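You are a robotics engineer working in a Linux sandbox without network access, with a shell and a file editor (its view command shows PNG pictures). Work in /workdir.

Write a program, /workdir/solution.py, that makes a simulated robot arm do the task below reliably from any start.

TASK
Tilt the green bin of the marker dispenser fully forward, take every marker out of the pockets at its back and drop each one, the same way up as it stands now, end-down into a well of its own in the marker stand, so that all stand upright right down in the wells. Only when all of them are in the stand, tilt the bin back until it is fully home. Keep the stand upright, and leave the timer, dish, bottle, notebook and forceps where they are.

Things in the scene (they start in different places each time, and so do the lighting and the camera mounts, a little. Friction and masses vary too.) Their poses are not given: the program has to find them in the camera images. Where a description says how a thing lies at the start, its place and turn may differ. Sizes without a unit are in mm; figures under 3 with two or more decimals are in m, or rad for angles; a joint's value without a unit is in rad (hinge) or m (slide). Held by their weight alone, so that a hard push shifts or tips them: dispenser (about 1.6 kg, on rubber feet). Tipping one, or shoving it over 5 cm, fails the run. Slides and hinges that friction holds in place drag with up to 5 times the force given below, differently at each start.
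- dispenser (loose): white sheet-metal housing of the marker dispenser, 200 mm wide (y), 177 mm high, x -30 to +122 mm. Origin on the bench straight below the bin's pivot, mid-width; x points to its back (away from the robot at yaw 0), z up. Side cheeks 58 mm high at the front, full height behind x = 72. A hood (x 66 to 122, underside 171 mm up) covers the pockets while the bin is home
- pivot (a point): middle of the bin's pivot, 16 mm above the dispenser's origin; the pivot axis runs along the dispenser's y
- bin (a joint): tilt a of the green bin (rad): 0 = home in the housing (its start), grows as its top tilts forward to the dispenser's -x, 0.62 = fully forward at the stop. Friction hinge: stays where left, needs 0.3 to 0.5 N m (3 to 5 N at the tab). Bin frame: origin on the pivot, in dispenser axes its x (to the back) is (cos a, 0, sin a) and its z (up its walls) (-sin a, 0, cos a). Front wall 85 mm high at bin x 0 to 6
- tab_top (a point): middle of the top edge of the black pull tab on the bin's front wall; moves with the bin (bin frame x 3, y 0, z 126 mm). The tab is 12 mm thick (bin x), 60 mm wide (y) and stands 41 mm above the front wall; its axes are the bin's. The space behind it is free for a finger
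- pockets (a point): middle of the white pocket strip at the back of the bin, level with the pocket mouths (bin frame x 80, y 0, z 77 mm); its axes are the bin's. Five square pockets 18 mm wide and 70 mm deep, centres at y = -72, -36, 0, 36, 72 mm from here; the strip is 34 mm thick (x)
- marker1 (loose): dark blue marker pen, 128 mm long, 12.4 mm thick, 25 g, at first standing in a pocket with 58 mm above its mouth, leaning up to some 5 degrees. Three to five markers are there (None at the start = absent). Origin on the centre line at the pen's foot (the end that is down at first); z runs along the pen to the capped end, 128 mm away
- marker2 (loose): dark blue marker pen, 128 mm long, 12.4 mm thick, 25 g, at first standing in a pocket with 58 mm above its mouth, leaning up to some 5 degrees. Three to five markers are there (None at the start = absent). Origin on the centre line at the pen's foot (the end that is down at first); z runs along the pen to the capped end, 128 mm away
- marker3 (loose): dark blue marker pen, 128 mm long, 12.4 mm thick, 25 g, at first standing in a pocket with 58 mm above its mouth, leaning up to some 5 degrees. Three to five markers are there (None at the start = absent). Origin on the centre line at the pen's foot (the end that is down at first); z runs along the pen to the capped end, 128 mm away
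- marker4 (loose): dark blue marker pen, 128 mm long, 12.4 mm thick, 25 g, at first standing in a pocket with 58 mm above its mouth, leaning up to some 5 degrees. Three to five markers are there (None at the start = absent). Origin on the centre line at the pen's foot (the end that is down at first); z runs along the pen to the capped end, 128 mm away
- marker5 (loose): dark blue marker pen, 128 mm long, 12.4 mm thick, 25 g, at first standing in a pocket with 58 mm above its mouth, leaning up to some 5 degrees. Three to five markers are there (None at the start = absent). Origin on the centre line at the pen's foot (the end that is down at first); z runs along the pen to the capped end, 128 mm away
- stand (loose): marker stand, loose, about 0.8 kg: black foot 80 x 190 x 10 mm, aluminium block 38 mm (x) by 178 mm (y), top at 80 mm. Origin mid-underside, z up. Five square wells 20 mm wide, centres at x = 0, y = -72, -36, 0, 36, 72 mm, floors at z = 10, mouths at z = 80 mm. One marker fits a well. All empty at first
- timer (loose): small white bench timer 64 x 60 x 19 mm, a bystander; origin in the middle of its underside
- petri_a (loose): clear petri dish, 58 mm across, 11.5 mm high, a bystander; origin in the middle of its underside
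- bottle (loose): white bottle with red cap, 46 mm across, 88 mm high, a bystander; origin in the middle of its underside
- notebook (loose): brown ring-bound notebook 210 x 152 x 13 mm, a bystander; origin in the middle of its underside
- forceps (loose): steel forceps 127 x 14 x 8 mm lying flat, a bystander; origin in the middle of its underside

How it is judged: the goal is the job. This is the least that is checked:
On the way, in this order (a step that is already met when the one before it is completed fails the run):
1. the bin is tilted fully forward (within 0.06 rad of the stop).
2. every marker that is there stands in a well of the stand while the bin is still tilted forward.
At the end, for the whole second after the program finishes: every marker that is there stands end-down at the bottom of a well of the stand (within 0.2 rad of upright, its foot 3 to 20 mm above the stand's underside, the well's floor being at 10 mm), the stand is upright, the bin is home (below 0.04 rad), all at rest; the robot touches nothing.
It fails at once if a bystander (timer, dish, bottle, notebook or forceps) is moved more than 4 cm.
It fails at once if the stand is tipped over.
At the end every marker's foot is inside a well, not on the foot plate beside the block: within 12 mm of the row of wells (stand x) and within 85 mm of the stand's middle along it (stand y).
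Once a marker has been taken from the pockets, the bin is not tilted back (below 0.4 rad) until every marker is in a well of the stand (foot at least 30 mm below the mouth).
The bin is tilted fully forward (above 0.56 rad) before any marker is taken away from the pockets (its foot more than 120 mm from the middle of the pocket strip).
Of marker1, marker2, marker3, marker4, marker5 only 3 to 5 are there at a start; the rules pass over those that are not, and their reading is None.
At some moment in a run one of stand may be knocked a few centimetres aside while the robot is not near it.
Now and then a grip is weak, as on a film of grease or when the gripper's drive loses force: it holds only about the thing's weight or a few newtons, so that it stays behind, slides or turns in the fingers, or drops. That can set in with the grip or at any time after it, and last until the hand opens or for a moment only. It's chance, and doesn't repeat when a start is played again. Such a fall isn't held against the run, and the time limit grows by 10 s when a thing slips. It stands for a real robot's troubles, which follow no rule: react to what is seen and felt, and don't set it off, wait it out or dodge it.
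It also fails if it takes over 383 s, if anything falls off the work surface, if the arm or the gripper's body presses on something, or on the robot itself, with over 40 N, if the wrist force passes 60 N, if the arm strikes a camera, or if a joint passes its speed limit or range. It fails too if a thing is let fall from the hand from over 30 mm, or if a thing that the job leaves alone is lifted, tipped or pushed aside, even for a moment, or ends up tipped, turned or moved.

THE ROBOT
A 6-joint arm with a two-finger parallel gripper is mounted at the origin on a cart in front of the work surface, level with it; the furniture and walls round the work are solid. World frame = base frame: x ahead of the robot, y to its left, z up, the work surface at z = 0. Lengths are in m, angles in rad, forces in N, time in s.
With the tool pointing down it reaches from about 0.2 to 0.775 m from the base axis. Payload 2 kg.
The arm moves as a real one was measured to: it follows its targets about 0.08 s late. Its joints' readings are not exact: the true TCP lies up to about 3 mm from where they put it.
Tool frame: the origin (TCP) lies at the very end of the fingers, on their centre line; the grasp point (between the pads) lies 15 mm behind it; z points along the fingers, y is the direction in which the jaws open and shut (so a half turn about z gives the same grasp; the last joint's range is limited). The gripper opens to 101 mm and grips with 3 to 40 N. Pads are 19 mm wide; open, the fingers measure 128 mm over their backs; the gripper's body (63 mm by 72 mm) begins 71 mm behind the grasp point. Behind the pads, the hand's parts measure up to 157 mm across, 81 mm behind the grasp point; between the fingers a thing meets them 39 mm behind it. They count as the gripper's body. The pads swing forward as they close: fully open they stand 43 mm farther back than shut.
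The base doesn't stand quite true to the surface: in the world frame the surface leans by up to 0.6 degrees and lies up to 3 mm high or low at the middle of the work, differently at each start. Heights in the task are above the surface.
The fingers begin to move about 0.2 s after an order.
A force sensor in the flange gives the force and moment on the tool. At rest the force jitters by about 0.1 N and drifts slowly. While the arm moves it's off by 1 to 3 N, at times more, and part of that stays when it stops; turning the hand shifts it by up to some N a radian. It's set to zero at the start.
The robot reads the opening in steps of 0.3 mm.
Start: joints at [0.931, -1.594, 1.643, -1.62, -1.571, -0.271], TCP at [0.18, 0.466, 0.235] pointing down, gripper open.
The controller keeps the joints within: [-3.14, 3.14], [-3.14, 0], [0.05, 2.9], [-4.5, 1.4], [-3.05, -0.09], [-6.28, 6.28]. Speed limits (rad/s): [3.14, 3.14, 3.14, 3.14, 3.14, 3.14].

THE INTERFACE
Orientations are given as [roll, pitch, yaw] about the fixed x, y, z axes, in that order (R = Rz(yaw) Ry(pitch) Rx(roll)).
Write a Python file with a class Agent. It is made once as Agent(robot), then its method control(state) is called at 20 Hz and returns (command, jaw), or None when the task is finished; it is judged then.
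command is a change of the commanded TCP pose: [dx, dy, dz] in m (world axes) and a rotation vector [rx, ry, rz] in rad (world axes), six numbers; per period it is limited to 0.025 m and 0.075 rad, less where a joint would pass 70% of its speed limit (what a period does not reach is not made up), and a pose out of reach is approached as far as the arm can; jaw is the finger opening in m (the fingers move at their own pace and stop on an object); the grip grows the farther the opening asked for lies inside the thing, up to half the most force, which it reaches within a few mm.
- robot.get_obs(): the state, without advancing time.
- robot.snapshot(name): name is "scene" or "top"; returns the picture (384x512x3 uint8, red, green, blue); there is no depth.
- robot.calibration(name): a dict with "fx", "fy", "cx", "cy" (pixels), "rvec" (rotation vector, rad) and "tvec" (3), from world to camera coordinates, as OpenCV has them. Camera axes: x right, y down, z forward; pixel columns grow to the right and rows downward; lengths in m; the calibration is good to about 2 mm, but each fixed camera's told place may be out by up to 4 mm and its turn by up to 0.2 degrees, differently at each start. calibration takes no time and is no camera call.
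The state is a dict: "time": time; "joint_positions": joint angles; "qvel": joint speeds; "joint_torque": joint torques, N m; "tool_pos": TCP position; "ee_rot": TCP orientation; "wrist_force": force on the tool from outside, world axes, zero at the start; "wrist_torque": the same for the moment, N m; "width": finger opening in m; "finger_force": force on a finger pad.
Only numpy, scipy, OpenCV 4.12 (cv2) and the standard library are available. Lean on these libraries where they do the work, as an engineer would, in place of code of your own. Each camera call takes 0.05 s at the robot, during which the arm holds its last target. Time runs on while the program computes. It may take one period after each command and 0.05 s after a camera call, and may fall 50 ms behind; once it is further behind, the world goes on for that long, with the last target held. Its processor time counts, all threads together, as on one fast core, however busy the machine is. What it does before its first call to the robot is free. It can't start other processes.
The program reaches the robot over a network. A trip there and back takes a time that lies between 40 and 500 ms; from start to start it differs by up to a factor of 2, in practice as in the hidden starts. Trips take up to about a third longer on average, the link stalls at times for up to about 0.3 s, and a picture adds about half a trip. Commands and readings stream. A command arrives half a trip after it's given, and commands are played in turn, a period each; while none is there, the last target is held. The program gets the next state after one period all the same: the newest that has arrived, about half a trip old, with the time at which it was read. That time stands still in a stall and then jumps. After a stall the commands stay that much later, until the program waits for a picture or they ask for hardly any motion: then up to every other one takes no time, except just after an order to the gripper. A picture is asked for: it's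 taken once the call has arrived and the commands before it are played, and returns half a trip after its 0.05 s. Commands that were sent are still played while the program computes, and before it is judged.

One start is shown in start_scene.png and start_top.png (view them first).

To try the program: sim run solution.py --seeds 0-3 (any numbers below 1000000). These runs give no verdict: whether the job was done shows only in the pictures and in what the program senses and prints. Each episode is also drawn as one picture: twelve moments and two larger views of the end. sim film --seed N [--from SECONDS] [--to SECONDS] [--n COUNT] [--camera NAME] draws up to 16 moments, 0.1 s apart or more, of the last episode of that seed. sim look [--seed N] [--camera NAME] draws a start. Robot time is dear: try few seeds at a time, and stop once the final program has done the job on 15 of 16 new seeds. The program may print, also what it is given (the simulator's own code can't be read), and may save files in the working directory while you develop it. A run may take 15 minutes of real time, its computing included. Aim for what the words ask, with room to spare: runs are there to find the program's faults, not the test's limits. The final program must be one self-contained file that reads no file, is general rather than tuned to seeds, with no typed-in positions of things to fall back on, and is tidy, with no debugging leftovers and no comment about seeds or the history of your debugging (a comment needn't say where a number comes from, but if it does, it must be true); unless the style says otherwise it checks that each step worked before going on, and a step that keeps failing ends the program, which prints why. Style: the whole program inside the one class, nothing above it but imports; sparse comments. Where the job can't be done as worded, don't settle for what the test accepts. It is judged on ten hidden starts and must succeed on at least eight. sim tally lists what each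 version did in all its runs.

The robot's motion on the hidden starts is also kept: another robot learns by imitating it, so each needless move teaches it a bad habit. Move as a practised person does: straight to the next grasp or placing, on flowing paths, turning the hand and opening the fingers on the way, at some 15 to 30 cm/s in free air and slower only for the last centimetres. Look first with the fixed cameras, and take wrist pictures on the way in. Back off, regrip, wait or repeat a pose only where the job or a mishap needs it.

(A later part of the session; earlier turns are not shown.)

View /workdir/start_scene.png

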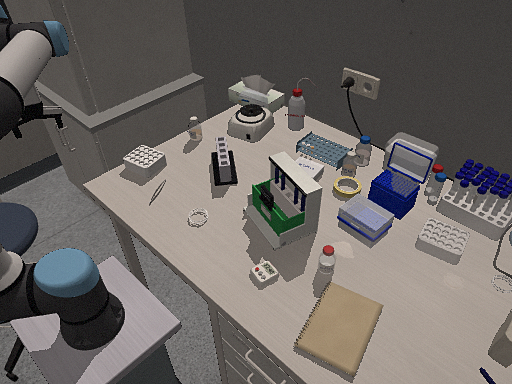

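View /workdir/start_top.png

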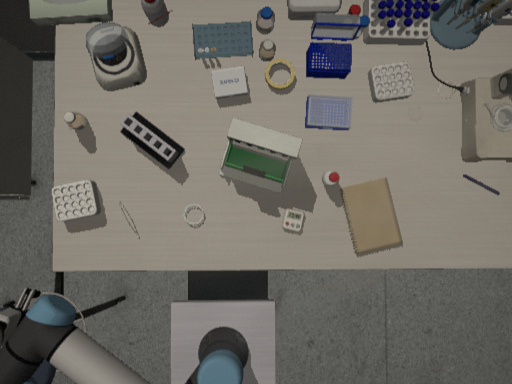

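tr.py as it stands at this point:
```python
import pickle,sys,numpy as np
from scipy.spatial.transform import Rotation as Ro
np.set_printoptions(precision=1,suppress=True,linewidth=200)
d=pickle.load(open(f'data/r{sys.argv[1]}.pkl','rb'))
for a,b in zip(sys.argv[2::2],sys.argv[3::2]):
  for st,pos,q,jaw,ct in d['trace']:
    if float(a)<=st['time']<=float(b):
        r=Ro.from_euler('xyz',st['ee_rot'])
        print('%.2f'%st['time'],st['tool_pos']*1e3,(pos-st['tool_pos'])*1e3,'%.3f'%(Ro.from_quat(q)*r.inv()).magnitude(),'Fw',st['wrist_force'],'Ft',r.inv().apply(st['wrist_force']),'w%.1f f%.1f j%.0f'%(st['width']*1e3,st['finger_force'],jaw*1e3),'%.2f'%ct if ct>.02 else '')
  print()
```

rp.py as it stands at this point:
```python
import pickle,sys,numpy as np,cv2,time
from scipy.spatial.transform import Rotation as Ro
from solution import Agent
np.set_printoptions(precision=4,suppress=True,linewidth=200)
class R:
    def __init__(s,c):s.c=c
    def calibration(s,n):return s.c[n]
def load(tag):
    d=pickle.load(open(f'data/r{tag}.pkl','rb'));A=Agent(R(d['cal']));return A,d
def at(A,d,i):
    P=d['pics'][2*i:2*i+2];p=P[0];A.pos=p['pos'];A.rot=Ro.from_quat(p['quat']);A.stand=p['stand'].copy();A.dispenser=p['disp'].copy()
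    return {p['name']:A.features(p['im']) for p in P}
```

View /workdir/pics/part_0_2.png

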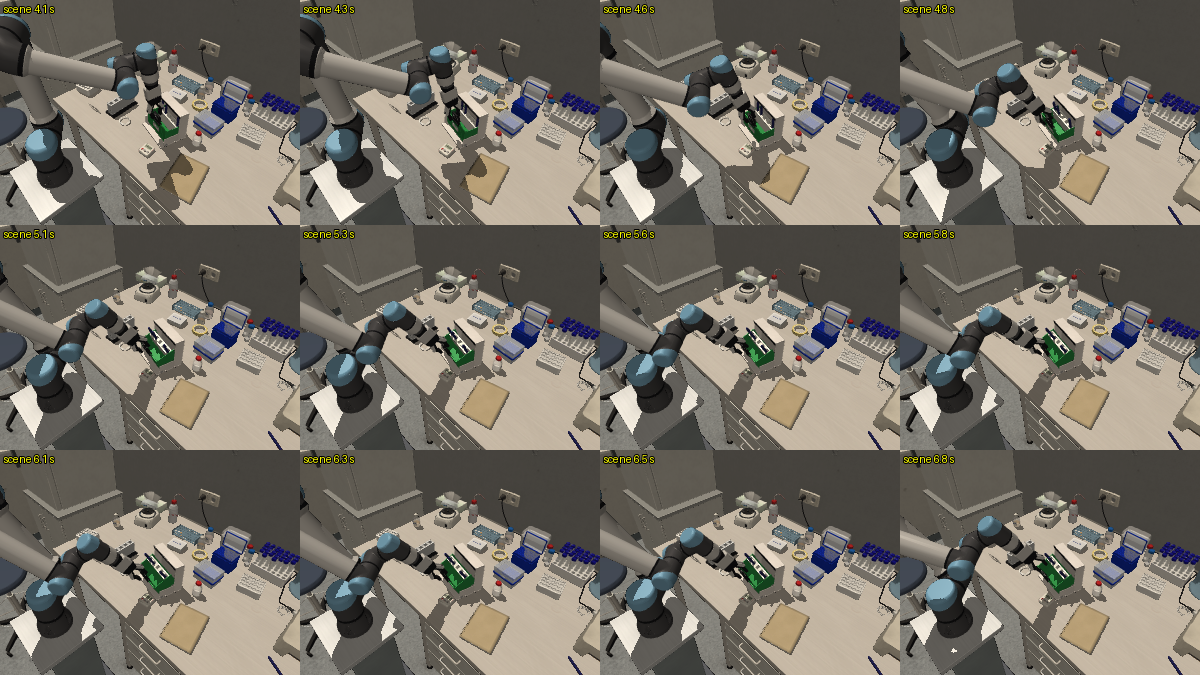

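```bash
cd /workdir; python3 tr.py 72785 26.5 28 ; python3 tr.py 72785 8.8 9.5;  python3 - <<'E'
from rp import *
rows=[];acc={'top':[],'scene':[]}
for t,idx in (('06823',(2,3,4,5)),('72785',(2,3))):
    A,d=load(t)
    for i in idx:
        V=at(A,d,i);A.track_stand(V);f,u,q=A.held_marker(V);f=A.pos+A.rot.apply(f);u=A.rot.apply(u)
        r=[]
        for p in d['pics'][2*i:2*i+2]:
            n=p['name'];side=A.unit(np.cross(u,A.cameras[n]['pos']-f))
            g=f+np.arange(-.015,.145,.00025)[None,:,None]*u+np.arange(-.015,.015,.00025)[:,None,None]*side
            px=A.project(n,g,A.stand).astype(np.float32);z=cv2.remap(p['im'],px,None,cv2.INTER_LINEAR);r.append(z);acc[n].append(z)
        rows.append(np.hstack(r))
rows.append(np.hstack([np.mean(acc[n],0).astype(np.uint8) for n in acc]))
for t in ('06823',):
    A,d=load(t);V=at(A,d,6);A.track_stand(V);r=[]
    for p in d['pics'][12:14]:
        u=A.project(p['name'],A.place(A.stand,[0,0,.1]),A.stand);z=cv2.getRectSubPix(p['im'],(64,64),tuple(map(float,u.round()+.5)));r.append(cv2.resize(z,(640,640),interpolation=cv2.INTER_CUBIC))
    rows.append(np.hstack(r))
im=np.vstack(rows)[...,::-1];cv2.imwrite('z1.png',(255*(im/255.)**.55).astype(np.uint8))
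E
```

View /workdir/z1.png

```text
26.52 [512.7 -73.1 143.4] [-0.7 -2.5  0.4] 0.013 Fw [-0.7 -0.3  0.6] Ft [-0.5 -0.  -0.9] w32.1 f0.0 j0 
26.59 [513.  -73.2 143.3] [-1.  -2.4  0.5] 0.013 Fw [-1.  -0.5  0.9] Ft [-0.8 -0.1 -1.3] w32.1 f0.0 j0 
26.65 [513.1 -73.2 143.3] [-1.  -2.4  0.5] 0.012 Fw [-1.2 -0.8  0.9] Ft [-1.1 -0.1 -1.3] w32.1 f0.0 j0 
26.70 [513.1 -73.2 143.3] [-1.1 -2.4  0.5] 0.012 Fw [-1.3 -0.7  0.6] Ft [-1.  -0.4 -1.2] w32.1 f0.0 j0 
26.73 [513.1 -73.2 143.3] [-1.1 -2.4  0.4] 0.012 Fw [-1.1 -0.9  1. ] Ft [-1.1  0.  -1.2] w29.0 f0.0 j0 
26.80 [513.1 -73.2 143.3] [-1.1 -2.4  0.4] 0.012 Fw [-1.5 -0.5  0.9] Ft [-0.9 -0.4 -1.5] w20.7 f0.1 j0 
26.85 [513.1 -73.3 143.3] [-1.2 -2.3  0.6] 0.012 Fw [-6.8  0.6  5.9] Ft [-1.3 -1.4 -8.8] w14.8 f12.9 j0 0.02
26.90 [513.1 -73.3 143.4] [-1.7 -2.2  1.1] 0.012 Fw [-7.1  0.9  5.4] Ft [-1.2 -2.  -8.7] w13.9 f16.0 j0 
26.95 [513.1 -73.3 143.4] [-2.8 -1.8  2.6] 0.012 Fw [-7.1  0.8  5.3] Ft [-1.2 -2.1 -8.6] w13.9 f15.9 j0 
27.00 [513.  -73.3 143.4] [-4.7 -1.3  4.9] 0.012 Fw [-7.   0.8  5. ] Ft [-1.2 -2.2 -8.3] w13.9 f15.9 j0 
27.05 [512.9 -73.2 143.1] [-7.3 -0.6  8.6] 0.013 Fw [-5.1  0.6 -0.2] Ft [-0.9 -4.1 -3.1] w13.9 f16.1 j0 
27.10 [512.9 -73.1 143. ] [-10.8   0.4  13.2] 0.013 Fw [-1.5 -0.   0.2] Ft [-0.4 -1.  -1.1] w15.1 f3.0 j0 
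27.15 [513.  -73.2 143.2] [-15.4   1.7  18.6] 0.013 Fw [-1.2 -0.4  0.3] Ft [-0.7 -0.6 -0.9] w15.6 f1.5 j0 
27.20 [512.9 -73.2 143.3] [-20.7   3.2  25.2] 0.013 Fw [-1.1 -0.4  0.1] Ft [-0.7 -0.7 -0.7] w15.6 f1.1 j0 
27.25 [512.5 -73.1 143.8] [-26.5   4.9  32.4] 0.013 Fw [-0.6 -0.2  0.1] Ft [-0.4 -0.4 -0.4] w15.6 f1.0 j0 
27.29 [511.8 -72.9 144.6] [-32.5   6.6  39.9] 0.013 Fw [-0.8 -0.2 -0.2] Ft [-0.4 -0.7 -0.3] w15.6 f1.0 j0 

8.80 [ 472.4 -215.5  143.7] [-0. -0.  0.] 0.000 Fw [-0.8 -0.1  0.9] Ft [-0.3 -0.  -1.2] w32.1 f0.0 j0 
8.85 [ 472.4 -215.5  143.7] [-0. -0.  0.] 0.000 Fw [-0.7  0.   0.9] Ft [-0.2  0.1 -1.1] w32.1 f0.0 j0 
8.91 [ 472.4 -215.5  143.7] [-0. -0.  0.] 0.000 Fw [-0.6  0.   0.9] Ft [-0.1  0.1 -1. ] w25.8 f0.0 j0 
8.95 [ 472.4 -215.5  143.7] [-0. -0.  0.] 0.000 Fw [-0.5 -0.   0.8] Ft [-0.2  0.1 -0.9] w20.7 f0.0 j0 
9.00 [ 472.4 -215.6  143.8] [-0.1  0.1  0.1] 0.000 Fw [-5.9  1.3  5.3] Ft [-0.3 -1.3 -7.9] w14.8 f12.1 j0 0.02
9.06 [ 472.3 -215.7  143.8] [-0.5  0.3  0.7] 0.001 Fw [-6.7  1.5  5.5] Ft [-0.4 -1.8 -8.6] w13.9 f16.5 j0 
9.11 [ 472.3 -215.7  143.8] [-1.7  0.7  2.1] 0.001 Fw [-6.7  1.7  5.2] Ft [-0.2 -2.  -8.4] w13.9 f16.4 j0 
9.16 [ 472.3 -215.7  143.8] [-3.6  1.2  4.5] 0.001 Fw [-6.4  1.4  5. ] Ft [-0.4 -1.8 -8. ] w13.9 f16.4 j0 
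9.20 [ 472.3 -215.7  143.8] [-6.3  2.   7.9] 0.001 Fw [-6.4  1.6  4.8] Ft [-0.2 -2.  -7.8] w13.9 f16.3 j0 
9.26 [ 472.1 -215.6  143.9] [-9.7  2.9 12.3] 0.001 Fw [-3.9  1.1  1.6] Ft [-0.1 -2.1 -3.8] w13.9 f15.5 j0 
9.31 [ 471.5 -215.3  144.1] [-13.6   3.9  17.7] 0.001 Fw [-2.   0.5 -1.8] Ft [-0.1 -2.7  0.1] w13.9 f15.9 j0 
9.35 [ 470.7 -215.   144.8] [-18.1   5.1  23.7] 0.002 Fw [-1.4  0.8 -1.3] Ft [ 0.4 -2.   0. ] w13.6 f15.8 j0 
9.41 [ 468.8 -214.4  147.1] [-22.4   6.2  29.1] 0.002 Fw [-1.6  0.6 -1.5] Ft [ 0.2 -2.3  0. ] w13.6 f15.7 j0 
9.46 [ 466.3 -213.7  150.2] [-26.6   7.4  34.3] 0.002 Fw [-0.7  0.3 -1.1] Ft [ 0.1 -1.3  0.3] w13.3 f15.6 j0 
9.50 [ 463.7 -213.   153.5] [-30.7   8.6  39.4] 0.002 Fw [-1.2 -0.3 -2.3] Ft [-0.6 -2.3  1.1] w13.1 f15.8 j0
```

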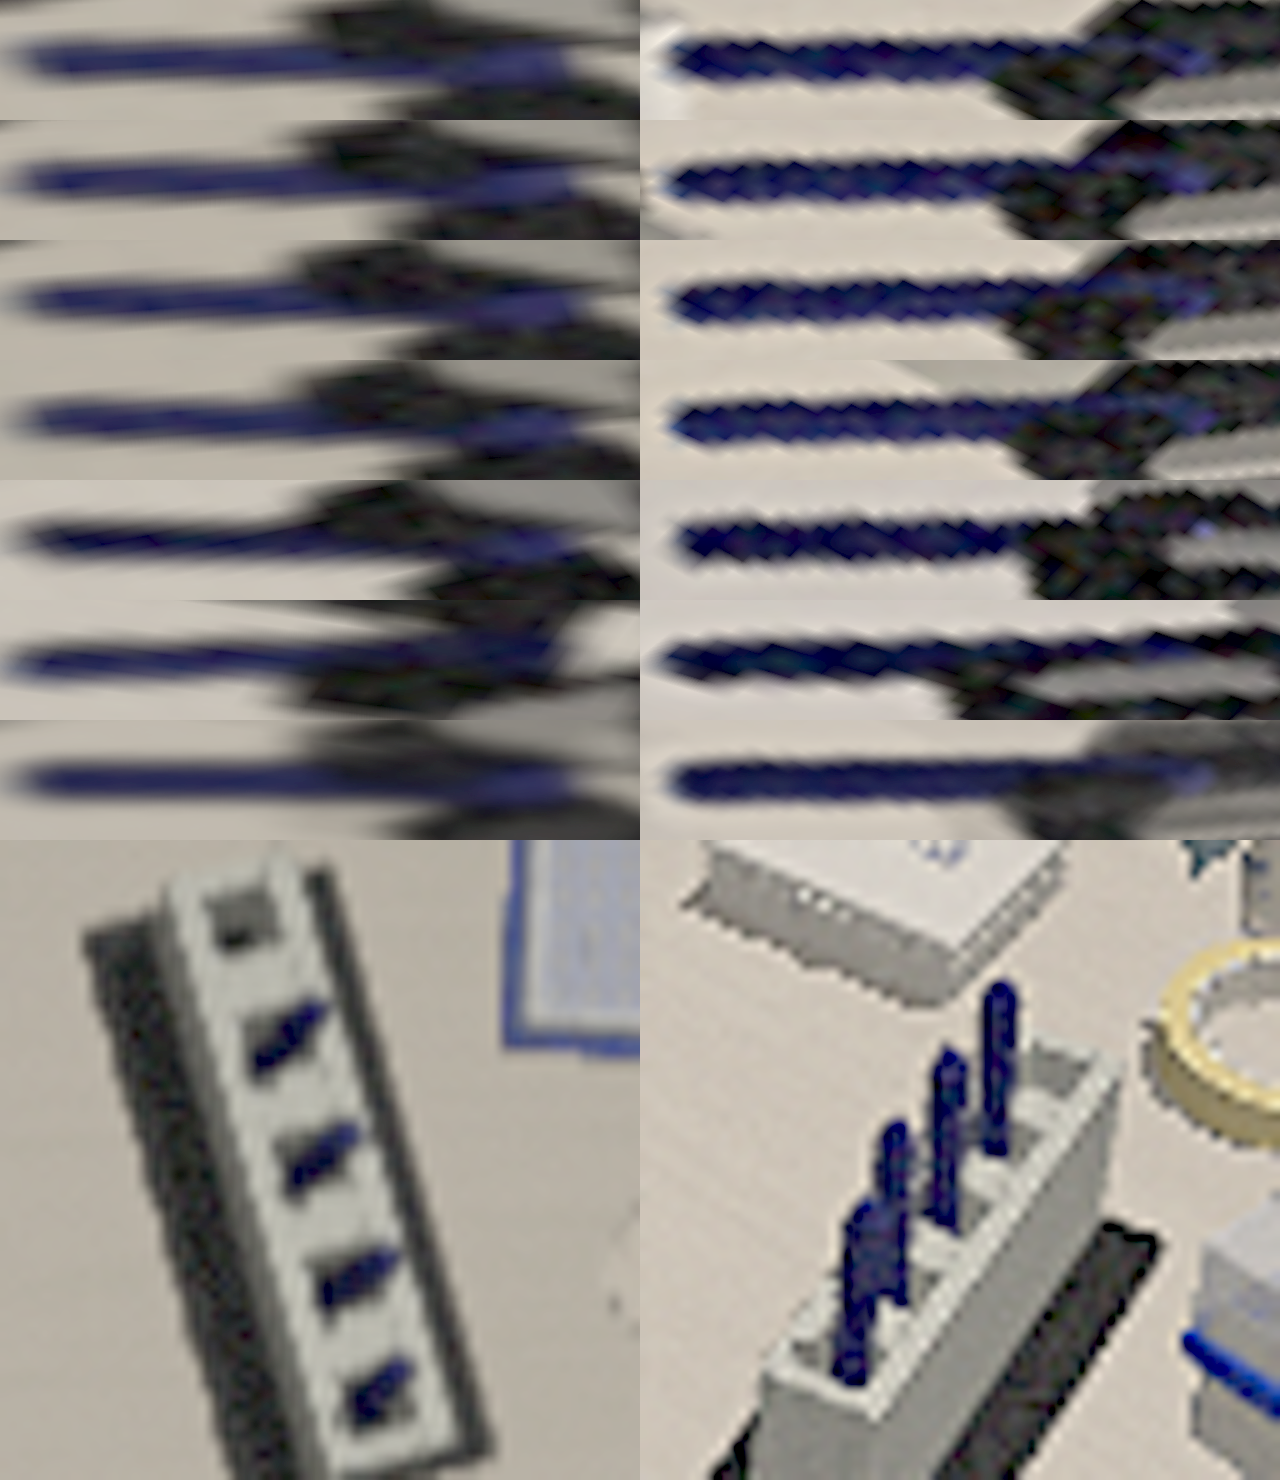

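```bash
cd /workdir; python3 - <<'E'
from rp import *
def fk(q):
    T=np.diag([-1.,-1,1,1])
    for th,d,a,al in zip(q,[.1625,0,0,.1333,.0997,.0996],[0,-.425,-.3922,0,0,0],np.pi/2*np.array([1,0,0,1,-1,0])):
        c,s,ca,sa=np.cos(th),np.sin(th),np.cos(al),np.sin(al)
        T=T@[[c,-s*ca,s*sa,a*c],[s,c*ca,-c*sa,a*s],[0,sa,ca,d],[0,0,0,1]]
    return T
A,d=load('72785')
for st,*_ in d['trace'][::60]:
    T=fk(st['joint_positions']);print(T[:3,:3].T@(st['tool_pos']-T[:3,3]),(Ro.from_matrix(T[:3,:3]).inv()*Ro.from_euler('xyz',st['ee_rot'])).as_rotvec(),st['joint_positions'])
print(np.abs([s[0]['qvel'] for s in d['trace']]).max(0))
E
```

```text
[-0.0006 -0.0003  0.2334] [-0.      0.     -1.5708] [ 0.9307 -1.5939  1.6434 -1.6203 -1.5708 -0.2713]
[ 0.0004 -0.0006  0.2334] [-0.     -0.     -1.5708] [-0.5769 -1.6373  1.9012 -1.9779 -1.5271 -1.8648]
[ 0.0008 -0.0005  0.2336] [-0.     -0.     -1.5708] [-0.8539 -2.1506  2.5549 -2.5161 -1.2496 -2.0556]
[ 0.0008 -0.0004  0.2338] [-0.     -0.     -1.5708] [-1.1922 -2.4091  2.3422 -1.9646 -1.058  -2.2691]
[-0.0007 -0.0001  0.2333] [ 0.      0.     -1.5708] [ 0.0347 -1.4891  1.7577 -1.8344 -1.6007 -0.0072]
[ 0.0008 -0.0005  0.2337] [-0.     -0.     -1.5708] [-1.0017 -2.2398  2.458  -2.3433 -1.1431 -2.1586]
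[ 0.0002 -0.0008  0.2335] [-0.      0.     -1.5708] [-0.5306 -2.2835  2.257  -2.0415 -1.3765 -1.3669]
[-0.0007 -0.0001  0.2333] [ 0.     -0.     -1.5708] [ 0.0107 -1.5491  1.9207 -1.946  -1.5654 -0.0141]
[ 0.0007 -0.0007  0.2334] [-0.     -0.     -1.5708] [-0.4974 -1.8808  2.479  -2.8446 -1.4357 -1.7347]
[1.6277 1.2533 1.2617 1.2798 1.2731 2.1793]
```

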